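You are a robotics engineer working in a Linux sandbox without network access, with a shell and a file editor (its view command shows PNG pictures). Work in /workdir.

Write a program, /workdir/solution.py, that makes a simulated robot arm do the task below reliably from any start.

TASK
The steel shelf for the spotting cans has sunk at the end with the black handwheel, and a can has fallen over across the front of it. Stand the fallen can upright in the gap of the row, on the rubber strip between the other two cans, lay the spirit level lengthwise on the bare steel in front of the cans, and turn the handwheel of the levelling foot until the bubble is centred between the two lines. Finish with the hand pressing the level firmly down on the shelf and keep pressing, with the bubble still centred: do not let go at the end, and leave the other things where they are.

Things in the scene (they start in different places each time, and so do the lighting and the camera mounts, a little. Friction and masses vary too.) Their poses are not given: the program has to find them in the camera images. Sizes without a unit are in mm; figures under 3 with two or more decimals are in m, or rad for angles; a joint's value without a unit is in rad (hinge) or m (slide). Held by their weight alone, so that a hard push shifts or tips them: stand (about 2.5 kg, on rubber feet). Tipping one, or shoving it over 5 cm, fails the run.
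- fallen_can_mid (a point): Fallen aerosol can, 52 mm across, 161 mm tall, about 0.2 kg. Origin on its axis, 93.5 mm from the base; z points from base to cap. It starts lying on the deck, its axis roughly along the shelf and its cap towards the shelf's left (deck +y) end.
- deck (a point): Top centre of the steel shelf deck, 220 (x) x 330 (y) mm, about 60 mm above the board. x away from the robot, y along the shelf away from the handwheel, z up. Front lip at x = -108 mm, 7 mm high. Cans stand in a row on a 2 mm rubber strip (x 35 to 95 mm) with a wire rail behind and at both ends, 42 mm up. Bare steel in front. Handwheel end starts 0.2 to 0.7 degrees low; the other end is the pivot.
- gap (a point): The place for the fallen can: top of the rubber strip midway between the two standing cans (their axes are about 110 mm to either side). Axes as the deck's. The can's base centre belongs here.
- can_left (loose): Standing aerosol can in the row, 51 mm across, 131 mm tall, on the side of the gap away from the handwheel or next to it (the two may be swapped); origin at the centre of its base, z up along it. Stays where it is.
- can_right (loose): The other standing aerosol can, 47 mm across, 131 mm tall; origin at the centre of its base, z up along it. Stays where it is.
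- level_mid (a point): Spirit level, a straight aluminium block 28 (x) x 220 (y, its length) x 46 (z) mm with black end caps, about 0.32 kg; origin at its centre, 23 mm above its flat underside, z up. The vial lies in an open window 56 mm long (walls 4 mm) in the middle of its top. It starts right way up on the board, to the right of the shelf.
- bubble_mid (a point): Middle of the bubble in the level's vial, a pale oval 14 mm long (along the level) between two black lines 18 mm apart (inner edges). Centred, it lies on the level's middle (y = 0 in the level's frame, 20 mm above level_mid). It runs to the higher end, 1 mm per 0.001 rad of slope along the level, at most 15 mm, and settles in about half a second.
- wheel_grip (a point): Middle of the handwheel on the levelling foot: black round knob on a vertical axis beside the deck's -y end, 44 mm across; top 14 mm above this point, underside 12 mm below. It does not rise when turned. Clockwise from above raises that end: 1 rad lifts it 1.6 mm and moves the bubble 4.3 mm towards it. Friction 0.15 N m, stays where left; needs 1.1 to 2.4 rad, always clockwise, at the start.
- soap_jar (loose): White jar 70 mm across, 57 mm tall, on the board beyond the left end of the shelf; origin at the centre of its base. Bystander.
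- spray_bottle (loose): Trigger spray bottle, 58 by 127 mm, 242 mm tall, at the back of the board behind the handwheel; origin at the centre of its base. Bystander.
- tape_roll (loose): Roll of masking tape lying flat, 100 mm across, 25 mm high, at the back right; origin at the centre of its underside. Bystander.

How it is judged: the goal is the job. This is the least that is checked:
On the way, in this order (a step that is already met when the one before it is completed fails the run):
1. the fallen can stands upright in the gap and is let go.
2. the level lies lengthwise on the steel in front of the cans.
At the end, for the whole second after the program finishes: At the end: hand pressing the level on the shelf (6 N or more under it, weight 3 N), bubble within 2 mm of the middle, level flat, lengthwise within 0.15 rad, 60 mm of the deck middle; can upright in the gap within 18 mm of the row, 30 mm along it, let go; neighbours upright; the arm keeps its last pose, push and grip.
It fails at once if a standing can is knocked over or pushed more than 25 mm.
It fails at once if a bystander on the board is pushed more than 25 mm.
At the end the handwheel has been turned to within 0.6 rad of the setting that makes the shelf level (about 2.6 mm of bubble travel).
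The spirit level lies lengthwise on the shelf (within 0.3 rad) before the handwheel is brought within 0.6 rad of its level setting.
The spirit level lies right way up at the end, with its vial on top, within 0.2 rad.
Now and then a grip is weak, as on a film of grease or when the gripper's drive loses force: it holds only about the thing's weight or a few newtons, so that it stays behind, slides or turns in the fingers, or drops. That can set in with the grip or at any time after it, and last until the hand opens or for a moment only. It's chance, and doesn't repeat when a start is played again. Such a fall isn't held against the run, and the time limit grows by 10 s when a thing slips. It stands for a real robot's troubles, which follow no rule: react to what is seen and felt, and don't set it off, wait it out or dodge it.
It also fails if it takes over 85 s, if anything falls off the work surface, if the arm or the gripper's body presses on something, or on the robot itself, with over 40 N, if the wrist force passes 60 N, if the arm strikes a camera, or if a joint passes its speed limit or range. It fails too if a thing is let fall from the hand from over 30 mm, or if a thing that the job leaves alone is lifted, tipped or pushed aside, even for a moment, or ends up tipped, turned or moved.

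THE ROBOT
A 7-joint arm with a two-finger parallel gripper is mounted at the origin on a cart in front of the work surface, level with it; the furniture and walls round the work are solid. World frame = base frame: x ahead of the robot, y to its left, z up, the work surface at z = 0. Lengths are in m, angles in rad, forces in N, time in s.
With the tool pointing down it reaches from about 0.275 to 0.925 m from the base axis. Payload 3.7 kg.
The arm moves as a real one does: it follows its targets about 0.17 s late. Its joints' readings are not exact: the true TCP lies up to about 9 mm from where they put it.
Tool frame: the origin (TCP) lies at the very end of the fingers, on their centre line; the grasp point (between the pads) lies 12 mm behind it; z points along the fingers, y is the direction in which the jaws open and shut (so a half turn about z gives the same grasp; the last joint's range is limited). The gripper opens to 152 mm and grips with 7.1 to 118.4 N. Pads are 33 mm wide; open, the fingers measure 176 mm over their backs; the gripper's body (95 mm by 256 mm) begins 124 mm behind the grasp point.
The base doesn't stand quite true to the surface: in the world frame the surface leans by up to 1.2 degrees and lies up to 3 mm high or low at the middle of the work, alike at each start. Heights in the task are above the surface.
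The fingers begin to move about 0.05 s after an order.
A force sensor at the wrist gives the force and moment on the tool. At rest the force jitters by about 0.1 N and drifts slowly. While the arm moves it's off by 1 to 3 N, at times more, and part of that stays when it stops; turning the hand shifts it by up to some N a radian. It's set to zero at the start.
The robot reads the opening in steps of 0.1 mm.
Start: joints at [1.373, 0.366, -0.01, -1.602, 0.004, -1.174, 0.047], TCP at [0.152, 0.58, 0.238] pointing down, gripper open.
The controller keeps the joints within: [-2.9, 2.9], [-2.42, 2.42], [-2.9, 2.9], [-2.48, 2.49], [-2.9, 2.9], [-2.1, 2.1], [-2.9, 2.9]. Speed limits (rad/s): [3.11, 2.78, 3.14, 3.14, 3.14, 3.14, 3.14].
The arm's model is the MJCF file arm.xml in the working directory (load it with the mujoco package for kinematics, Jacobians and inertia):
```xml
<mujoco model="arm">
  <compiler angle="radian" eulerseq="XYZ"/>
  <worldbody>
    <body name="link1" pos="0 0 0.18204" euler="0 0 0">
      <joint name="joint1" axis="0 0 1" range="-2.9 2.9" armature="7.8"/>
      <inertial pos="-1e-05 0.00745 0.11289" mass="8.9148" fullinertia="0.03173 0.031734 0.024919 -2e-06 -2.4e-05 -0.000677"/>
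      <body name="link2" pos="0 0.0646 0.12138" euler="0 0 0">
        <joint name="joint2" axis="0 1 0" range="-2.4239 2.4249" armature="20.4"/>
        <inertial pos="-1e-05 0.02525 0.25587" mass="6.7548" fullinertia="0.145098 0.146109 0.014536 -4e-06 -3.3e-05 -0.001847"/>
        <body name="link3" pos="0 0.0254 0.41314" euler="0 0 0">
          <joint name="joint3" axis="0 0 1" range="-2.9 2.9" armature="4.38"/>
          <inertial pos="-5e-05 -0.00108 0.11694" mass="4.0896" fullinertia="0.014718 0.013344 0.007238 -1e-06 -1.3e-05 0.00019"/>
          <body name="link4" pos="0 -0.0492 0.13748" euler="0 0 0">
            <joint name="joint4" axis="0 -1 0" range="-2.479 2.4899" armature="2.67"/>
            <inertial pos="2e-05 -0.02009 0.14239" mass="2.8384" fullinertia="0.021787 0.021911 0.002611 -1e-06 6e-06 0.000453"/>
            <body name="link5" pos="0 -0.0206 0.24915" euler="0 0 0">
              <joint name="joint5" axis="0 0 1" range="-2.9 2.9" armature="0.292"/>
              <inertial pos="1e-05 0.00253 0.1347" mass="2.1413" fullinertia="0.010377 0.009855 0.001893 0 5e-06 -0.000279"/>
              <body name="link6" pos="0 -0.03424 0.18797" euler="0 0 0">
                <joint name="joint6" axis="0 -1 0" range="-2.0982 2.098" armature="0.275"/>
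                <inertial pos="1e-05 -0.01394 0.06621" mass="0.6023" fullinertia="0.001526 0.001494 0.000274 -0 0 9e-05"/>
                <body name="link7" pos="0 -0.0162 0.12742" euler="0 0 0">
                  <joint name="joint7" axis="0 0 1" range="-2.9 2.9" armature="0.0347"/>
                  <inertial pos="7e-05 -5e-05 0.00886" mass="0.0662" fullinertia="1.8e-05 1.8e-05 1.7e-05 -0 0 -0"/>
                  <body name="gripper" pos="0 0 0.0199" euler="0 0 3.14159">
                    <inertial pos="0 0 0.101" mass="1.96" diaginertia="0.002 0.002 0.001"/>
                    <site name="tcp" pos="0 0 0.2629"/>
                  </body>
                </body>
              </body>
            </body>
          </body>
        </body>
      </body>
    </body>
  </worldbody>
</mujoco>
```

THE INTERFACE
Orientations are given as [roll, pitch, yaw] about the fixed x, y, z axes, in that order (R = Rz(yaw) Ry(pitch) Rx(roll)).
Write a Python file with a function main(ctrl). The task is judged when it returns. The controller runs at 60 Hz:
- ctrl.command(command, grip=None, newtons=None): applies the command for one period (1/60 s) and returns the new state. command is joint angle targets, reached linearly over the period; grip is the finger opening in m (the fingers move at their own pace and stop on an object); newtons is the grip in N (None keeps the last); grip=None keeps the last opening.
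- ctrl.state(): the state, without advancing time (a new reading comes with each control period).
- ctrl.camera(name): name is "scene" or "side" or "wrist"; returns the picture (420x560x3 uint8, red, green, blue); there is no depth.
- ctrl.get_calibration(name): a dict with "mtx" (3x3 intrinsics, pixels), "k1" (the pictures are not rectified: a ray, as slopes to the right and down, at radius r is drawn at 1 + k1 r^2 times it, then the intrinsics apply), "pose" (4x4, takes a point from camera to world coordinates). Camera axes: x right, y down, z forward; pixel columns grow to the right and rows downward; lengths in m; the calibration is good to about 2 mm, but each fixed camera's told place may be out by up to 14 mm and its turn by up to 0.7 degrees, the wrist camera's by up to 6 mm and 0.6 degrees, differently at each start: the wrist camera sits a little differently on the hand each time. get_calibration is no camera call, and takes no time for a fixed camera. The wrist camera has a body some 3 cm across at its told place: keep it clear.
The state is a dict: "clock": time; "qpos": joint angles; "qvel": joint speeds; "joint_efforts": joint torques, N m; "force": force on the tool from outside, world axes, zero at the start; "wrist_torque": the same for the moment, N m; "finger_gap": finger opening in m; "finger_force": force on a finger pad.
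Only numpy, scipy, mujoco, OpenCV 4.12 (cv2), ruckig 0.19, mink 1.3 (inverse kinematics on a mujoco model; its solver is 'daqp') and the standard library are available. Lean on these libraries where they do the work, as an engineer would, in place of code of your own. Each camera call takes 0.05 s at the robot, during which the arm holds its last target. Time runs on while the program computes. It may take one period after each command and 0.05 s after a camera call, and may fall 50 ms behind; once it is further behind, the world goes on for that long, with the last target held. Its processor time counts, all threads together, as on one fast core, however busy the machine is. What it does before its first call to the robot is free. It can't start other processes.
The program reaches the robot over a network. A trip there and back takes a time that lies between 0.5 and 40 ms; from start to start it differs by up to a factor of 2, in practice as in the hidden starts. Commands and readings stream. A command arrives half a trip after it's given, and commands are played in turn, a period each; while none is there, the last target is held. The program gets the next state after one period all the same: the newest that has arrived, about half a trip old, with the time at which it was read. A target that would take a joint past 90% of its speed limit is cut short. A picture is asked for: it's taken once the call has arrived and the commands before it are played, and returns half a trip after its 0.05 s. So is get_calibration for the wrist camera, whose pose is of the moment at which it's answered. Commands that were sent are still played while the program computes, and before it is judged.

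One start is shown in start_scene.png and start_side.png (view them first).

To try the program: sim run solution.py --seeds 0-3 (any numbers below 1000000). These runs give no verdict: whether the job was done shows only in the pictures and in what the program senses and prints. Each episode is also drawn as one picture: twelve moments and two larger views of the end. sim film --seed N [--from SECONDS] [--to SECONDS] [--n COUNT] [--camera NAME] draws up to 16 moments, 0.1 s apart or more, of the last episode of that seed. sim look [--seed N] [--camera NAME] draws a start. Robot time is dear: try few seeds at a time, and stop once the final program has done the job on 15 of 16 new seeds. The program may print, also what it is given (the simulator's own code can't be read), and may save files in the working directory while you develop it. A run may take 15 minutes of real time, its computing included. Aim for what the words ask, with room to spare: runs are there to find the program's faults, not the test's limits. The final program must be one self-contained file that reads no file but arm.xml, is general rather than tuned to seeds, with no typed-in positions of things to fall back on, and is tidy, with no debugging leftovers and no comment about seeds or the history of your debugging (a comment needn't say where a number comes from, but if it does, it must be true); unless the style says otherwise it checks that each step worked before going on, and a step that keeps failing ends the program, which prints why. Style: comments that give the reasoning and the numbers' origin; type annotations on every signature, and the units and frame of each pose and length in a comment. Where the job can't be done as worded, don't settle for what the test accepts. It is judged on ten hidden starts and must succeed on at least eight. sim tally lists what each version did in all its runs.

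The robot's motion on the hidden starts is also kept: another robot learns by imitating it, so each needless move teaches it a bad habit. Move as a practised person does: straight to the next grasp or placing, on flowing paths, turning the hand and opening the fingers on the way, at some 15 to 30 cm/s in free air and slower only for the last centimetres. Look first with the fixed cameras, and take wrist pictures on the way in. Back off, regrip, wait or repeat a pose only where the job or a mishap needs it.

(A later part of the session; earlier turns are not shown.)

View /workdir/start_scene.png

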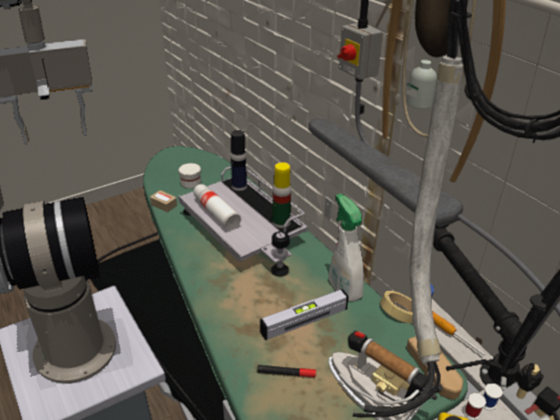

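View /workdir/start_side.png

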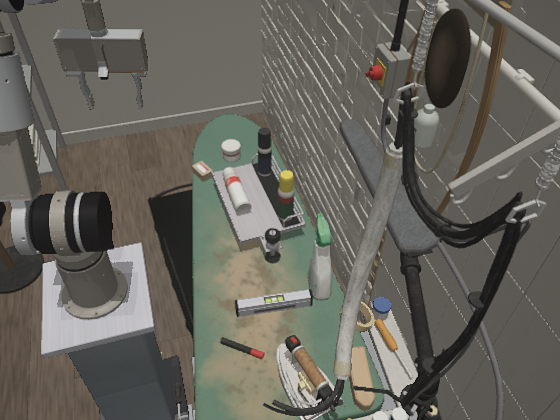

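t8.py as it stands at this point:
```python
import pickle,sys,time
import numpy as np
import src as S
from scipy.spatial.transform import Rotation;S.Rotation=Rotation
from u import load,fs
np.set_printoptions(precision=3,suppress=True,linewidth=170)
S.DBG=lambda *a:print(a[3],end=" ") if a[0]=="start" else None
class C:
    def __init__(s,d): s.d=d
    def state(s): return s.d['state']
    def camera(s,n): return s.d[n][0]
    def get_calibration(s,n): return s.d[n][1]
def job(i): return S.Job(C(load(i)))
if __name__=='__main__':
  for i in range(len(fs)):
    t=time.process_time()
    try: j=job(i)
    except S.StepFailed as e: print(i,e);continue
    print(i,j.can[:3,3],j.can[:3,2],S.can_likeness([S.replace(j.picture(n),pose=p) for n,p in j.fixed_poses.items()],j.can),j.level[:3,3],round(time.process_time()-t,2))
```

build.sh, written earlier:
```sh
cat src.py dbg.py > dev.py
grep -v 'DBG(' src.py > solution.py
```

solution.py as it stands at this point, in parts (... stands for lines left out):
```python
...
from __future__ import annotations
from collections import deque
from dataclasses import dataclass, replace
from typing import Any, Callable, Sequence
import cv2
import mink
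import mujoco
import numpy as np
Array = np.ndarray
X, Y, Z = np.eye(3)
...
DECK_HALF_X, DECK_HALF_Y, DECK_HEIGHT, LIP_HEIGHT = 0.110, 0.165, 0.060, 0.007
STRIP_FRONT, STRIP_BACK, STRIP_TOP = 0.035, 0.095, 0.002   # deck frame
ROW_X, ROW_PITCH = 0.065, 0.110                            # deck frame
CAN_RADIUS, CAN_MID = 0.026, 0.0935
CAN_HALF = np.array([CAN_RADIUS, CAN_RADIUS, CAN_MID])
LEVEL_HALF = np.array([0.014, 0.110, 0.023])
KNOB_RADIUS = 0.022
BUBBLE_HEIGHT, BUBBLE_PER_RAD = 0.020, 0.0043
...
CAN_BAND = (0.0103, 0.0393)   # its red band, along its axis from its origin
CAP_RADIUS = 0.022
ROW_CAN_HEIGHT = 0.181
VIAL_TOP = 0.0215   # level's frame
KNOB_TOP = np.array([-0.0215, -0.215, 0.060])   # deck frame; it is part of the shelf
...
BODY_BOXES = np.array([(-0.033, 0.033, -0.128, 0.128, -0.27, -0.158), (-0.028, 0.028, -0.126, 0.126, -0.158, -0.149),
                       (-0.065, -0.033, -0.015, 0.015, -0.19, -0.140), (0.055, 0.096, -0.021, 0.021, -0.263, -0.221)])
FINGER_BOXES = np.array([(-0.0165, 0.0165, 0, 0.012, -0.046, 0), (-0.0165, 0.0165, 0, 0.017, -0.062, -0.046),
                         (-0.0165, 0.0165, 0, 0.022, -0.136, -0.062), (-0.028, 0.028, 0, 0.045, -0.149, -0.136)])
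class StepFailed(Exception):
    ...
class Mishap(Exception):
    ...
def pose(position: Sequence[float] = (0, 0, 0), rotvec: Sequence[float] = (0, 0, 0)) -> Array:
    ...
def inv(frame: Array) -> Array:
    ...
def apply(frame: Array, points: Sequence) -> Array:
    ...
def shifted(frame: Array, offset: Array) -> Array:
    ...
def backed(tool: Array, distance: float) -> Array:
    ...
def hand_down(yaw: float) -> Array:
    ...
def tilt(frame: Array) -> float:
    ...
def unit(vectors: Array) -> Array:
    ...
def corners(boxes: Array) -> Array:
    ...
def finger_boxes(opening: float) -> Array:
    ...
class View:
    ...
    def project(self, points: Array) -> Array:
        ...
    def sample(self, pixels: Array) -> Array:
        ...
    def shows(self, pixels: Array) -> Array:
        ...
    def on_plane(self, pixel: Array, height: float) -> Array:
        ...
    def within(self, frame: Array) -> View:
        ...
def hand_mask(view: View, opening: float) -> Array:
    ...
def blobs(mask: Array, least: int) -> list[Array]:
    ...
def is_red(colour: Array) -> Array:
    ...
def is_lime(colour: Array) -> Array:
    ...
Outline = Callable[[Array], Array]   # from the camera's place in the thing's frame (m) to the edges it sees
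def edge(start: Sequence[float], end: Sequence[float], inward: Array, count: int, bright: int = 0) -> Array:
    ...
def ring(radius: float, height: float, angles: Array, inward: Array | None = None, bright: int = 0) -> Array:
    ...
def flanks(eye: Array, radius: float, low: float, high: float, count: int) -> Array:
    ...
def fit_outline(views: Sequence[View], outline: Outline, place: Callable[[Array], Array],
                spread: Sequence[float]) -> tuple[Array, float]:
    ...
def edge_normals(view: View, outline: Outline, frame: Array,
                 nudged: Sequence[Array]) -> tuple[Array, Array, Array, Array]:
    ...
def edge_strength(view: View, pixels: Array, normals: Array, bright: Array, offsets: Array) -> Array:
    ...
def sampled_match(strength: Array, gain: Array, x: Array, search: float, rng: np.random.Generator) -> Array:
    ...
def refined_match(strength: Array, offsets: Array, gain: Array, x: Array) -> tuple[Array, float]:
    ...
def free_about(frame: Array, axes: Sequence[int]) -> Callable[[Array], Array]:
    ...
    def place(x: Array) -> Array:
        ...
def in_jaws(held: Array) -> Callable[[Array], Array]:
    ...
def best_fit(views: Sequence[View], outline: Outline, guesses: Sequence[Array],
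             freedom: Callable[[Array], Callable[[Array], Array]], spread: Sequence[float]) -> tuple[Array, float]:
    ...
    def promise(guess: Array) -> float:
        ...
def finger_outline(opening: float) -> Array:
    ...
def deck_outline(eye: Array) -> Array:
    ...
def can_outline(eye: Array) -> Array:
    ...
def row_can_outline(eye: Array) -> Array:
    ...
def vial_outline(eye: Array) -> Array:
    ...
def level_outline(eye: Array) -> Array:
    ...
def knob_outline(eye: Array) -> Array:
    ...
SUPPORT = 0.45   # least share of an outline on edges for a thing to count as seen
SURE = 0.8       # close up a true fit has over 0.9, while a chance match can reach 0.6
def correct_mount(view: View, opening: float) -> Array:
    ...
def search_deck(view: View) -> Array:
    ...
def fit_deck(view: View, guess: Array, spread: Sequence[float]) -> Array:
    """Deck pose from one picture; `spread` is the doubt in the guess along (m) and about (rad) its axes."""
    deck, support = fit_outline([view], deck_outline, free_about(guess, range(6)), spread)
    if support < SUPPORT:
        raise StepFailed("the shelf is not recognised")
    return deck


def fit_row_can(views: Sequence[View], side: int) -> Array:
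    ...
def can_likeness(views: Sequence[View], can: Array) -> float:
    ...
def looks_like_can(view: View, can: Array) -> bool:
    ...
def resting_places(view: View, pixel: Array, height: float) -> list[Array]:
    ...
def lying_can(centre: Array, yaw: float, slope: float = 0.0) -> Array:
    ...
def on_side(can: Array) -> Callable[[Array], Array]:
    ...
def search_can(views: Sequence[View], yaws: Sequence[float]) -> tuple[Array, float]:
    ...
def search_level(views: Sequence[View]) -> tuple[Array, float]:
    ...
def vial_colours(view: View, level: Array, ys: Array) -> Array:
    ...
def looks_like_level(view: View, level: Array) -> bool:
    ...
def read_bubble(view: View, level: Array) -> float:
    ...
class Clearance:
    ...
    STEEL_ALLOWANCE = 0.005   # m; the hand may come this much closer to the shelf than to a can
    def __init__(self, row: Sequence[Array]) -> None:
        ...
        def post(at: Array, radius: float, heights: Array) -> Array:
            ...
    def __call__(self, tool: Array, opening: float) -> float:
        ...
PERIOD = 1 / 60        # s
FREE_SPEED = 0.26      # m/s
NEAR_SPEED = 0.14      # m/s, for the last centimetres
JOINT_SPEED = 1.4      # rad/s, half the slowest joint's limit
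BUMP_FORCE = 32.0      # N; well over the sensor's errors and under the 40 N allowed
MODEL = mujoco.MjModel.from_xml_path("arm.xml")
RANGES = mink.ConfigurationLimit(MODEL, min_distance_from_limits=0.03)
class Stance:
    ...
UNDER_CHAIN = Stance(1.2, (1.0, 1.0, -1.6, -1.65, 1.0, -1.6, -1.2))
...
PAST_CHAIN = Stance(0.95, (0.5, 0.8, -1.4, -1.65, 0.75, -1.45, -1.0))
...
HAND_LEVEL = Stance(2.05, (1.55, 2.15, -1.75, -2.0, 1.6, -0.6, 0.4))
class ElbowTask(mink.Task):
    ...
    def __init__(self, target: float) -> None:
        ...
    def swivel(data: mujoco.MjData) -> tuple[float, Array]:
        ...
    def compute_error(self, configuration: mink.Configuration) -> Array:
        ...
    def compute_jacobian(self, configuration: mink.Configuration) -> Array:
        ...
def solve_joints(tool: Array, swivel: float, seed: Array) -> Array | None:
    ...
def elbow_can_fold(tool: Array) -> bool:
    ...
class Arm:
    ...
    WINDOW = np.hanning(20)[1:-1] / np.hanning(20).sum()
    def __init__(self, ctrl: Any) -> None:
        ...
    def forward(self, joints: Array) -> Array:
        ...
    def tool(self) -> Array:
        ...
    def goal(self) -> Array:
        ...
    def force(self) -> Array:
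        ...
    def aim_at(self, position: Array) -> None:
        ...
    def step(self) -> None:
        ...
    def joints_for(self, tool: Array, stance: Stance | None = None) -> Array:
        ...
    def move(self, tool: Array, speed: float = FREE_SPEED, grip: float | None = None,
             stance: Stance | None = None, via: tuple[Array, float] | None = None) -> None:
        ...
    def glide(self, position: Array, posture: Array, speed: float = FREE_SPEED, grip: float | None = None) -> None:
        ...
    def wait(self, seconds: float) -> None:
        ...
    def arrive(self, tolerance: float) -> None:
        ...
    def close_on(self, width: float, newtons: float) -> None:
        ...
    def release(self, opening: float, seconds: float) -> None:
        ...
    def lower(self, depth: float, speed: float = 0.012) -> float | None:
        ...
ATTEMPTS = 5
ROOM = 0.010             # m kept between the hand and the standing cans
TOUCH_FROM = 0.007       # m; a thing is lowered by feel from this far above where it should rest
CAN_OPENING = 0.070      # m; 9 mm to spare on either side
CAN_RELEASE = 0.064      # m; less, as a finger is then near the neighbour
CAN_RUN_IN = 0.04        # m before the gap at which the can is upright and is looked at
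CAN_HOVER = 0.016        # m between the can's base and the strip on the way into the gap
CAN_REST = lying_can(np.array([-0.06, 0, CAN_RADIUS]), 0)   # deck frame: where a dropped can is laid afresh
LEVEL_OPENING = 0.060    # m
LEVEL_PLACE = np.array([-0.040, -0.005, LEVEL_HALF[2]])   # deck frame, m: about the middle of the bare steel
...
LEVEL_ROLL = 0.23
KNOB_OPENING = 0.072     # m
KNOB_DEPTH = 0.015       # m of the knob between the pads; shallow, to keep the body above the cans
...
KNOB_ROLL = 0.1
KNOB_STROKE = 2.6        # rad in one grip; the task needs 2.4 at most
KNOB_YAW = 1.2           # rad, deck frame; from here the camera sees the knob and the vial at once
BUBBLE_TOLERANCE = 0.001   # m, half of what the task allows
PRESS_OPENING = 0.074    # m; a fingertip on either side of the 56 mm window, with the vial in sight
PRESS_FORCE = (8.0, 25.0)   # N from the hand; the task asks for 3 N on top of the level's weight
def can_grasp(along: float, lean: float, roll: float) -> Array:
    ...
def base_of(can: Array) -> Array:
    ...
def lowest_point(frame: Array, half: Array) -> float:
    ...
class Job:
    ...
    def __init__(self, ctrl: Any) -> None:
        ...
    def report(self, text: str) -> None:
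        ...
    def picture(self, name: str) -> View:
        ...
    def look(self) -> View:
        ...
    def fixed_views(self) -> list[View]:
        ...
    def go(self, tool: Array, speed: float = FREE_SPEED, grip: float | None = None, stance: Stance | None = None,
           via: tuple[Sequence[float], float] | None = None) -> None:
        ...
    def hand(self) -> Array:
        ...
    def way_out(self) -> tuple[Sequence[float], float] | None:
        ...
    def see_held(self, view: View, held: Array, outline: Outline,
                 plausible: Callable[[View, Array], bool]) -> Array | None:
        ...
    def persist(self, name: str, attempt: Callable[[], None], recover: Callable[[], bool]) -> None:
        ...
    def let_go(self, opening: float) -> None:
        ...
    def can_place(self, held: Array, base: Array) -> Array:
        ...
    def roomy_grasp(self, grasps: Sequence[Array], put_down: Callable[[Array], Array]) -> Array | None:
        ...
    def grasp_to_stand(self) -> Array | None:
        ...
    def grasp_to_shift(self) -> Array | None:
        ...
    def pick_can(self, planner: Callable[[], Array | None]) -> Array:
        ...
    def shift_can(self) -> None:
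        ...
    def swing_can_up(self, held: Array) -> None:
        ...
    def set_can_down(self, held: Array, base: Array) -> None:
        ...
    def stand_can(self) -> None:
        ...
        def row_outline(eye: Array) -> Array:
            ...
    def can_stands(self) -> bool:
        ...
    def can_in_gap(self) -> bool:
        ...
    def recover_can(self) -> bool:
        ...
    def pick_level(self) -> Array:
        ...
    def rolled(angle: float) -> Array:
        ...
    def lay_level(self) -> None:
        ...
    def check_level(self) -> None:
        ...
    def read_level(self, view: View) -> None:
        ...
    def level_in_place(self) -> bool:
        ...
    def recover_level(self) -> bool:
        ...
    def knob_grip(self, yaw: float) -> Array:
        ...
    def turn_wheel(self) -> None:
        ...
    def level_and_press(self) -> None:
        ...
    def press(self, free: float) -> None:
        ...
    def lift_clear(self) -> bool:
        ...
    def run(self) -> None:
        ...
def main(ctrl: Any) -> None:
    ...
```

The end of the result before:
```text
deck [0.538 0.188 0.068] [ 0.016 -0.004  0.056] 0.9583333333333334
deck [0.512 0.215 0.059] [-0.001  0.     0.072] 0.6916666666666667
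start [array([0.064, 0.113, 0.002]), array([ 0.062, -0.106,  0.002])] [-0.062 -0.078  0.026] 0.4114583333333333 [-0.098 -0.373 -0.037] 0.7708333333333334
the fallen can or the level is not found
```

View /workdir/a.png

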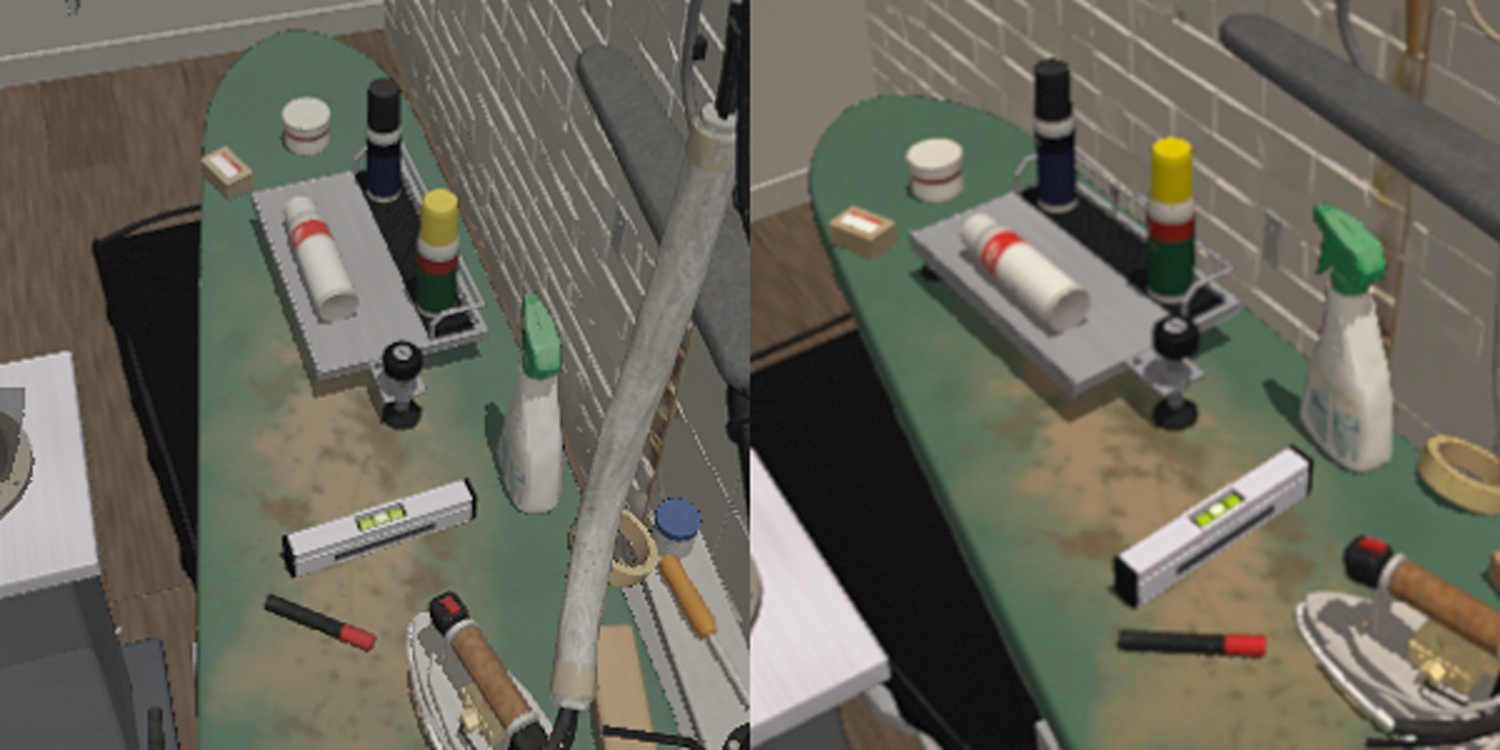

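```bash
cd /workdir && cat > ed10.py <<'E'
exec(open('ed1.py').read().split("rep('''")[0])
rep('''    deck, support = fit_outline([view], deck_outline, free_about(guess, range(6)), spread)
''','''    deck, support = guess, 0.0
    # The long edges can match with the ends astray, so a poor fit is tried again from other guesses.
    for x, y in ((0, 0), (0, -1), (0, 1), (-1, -1), (1, 1), (1, -1), (-1, 1), (0, -2), (0, 2)):
        start = guess @ pose((x * spread[0], y * spread[1], 0))
        fit = fit_outline([view], deck_outline, free_about(start, range(6)), spread)
        deck, support = max(fit, (deck, support), key=lambda fit: fit[1])
        if support > 0.9:
            break
''')
open('src.py','w').write(s)
E
python ed10.py; sh build.sh; cat > t16.py <<'E'
from t8 import *
import mujoco
from scipy.spatial.transform import Rotation
import t8
xs,ys=np.arange(-.05,.22,.003),np.arange(-.15,-.45,-.003)
def green(c):
    r,g,b=np.moveaxis(c,-1,0);return (g>1.2*r)&(g>1.15*b)&(g>50)
FO=S.fit_outline;LC,LL,RB,FD=S.looks_like_can,S.looks_like_level,S.read_bubble,S.fit_deck
class I(C):
    t=0;log=None
    def command(s,q,grip=None,newtons=None):
        s.t+=1/60;w=s.j.arm.holding or getattr(s,'w',0);s.d['state']=dict(s.d['state'],qpos=np.array(q),clock=s.t,finger_gap=max(grip,w),force=np.zeros(3),finger_force=newtons)
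        s.log.append((s.t,np.array(q),max(grip,w),s.j.arm.holding));return s.d['state']
def dist(T,op,pts):
    B=np.vstack([S.BODY_BOXES,S.finger_boxes(op)]);p=S.apply(S.inv(T),pts);p[:,1]=abs(p[:,1])
    b=np.maximum(B[:,None,0::2]-p,p-B[:,None,1::2]);d=(np.linalg.norm(np.maximum(b,0),axis=-1)+np.minimum(b.max(-1),0)).min(1);return d.min(),d.argmin()
D=mujoco.MjData(S.MODEL)
for i in (map(int,sys.argv[1:]) if sys.argv[1:] else range(len(fs))):
    S.fit_outline,S.looks_like_can,S.looks_like_level,S.read_bubble,S.fit_deck=FO,LC,LL,RB,FD
    sup=[];S.DBG=lambda *a:sup.append(a[-1] if a[0]=='deck' else (a[3],a[5])) if a[0] in('deck','start') else None
    c=I(load(i));c.log=[];j=c.j=S.Job(c);S.DBG=lambda *a:None;j.report=lambda t:None
    V=[S.replace(j.picture(n),pose=p) for n,p in j.fixed_poses.items()]
    G=np.stack(np.broadcast_arrays(xs[None],ys[:,None],.184),-1);m=green(V[0].sample(V[0].project(G)))&green(V[1].sample(V[1].project(G)))
    import cv2;m=cv2.morphologyEx(m.astype('u1'),cv2.MORPH_OPEN,np.ones((7,7)))>0
    H=G[m][:,:2];mid=H.mean(0);a=np.linspace(0,6.28,20)
    bot=np.vstack([np.c_[H,np.full(len(H),z)] for z in (.188,.16)]+[np.c_[mid[0]+.03*np.cos(a),mid[1]+.06*np.sin(a),np.full(20,z)] for z in (-.04,0,.04)])
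    S.fit_outline=lambda v,o,pl,sp:(pl(np.zeros(len(sp))),1.);S.looks_like_can=S.looks_like_level=lambda *a:True;S.fit_deck=lambda v,g,s:g
    turn=(1.1,2.5,1.8)[i%3];bs=[turn*.0043,0,0];S.read_bubble=lambda *a:bs.pop(0)
    def close(w,n): c.w=w;j.arm.grip=w-.018;j.arm.wait(.3)
    rel=j.arm.release
    def release(o,t): rel(o,t);c.w=0
    def lower(d,s=0): j.arm.glide(j.arm.position-.007*S.Z,j.arm.posture,.012);return 0.
    j.arm.close_on,j.arm.release,j.arm.lower,j.press=close,release,lower,lambda f:None
    j.stand_can();t1=c.t;j.lay_level();t2=c.t;j.level_and_press()
    R=[]
    for t,q,g,h in c.log[::3]:
        T=S.inv(j.deck)@j.arm.forward(q);D.qpos[:]=q;mujoco.mj_kinematics(S.MODEL,D)
        P=np.vstack([np.linspace(D.body(x).xpos,D.body(y).xpos,8) for x,y in(('link3','link4'),('link4','link6'))])
        ch=np.linalg.norm(np.c_[P[:,:2]-(.076,.19),np.minimum(P[:,2]-.79,0)],axis=1).min()
        R.append((t,*dist(T,g,bot),dist(T,g,j.clearance.points[j.clearance.allowance==0])[0],ch,abs(q[6])))
    R=np.array(R);o=f'{i:2d} sup {sup[0]:.2f} {sup[1]:.2f} {sup[2][0]:.2f} {sup[2][1]:.2f} turn {turn}'
    for nm,(a,b) in dict(lev=(t1,t2),knob=(t2,99)).items():
        r=R[(R[:,0]>a)&(R[:,0]<=b)];k=r[:,1].argmin();o+=f' | {nm} bottle {r[k,1]*1e3:3.0f} box{r[k,2]:.0f} cans {r[:,3].min()*1e3:3.0f} chain {r[:,4].min()*1e3:.0f}'
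    print(o,'q7',R[:,5].max().round(2),round(c.t,1))
E
python t16.py
```

```text
 0 sup 0.96 0.96 0.93 0.99 turn 1.1 | lev bottle  45 box3 cans   9 chain 201 | knob bottle  30 box1 cans  33 chain 231 q7 2.37 21.5
Traceback (most recent call last):
  File "/workdir/t16.py", line 34, in <module>
    j.stand_can();t1=c.t;j.lay_level();t2=c.t;j.level_and_press()
                                              ~~~~~~~~~~~~~~~~~^^
  File "/workdir/src.py", line 1379, in level_and_press
    self.turn_wheel()
    ~~~~~~~~~~~~~~~^^
  File "/workdir/src.py", line 1368, in turn_wheel
    self.go(shifted(self.knob_grip(yaw), give))
    ~~~~~~~^^^^^^^^^^^^^^^^^^^^^^^^^^^^^^^^^^^^
  File "/workdir/src.py", line 953, in go
    self.arm.move(self.deck @ tool, speed, grip, stance, via and (apply(self.deck, via[0]), via[1]))
    ~~~~~~~~~~~~~^^^^^^^^^^^^^^^^^^^^^^^^^^^^^^^^^^^^^^^^^^^^^^^^^^^^^^^^^^^^^^^^^^^^^^^^^^^^^^^^^^^
  File "/workdir/src.py", line 776, in move
    posture = self.joints_for(tool, stance)
  File "/workdir/src.py", line 768, in joints_for
    raise StepFailed("a pose is out of the arm's reach")
src.StepFailed: a pose is out of the arm's reach
```

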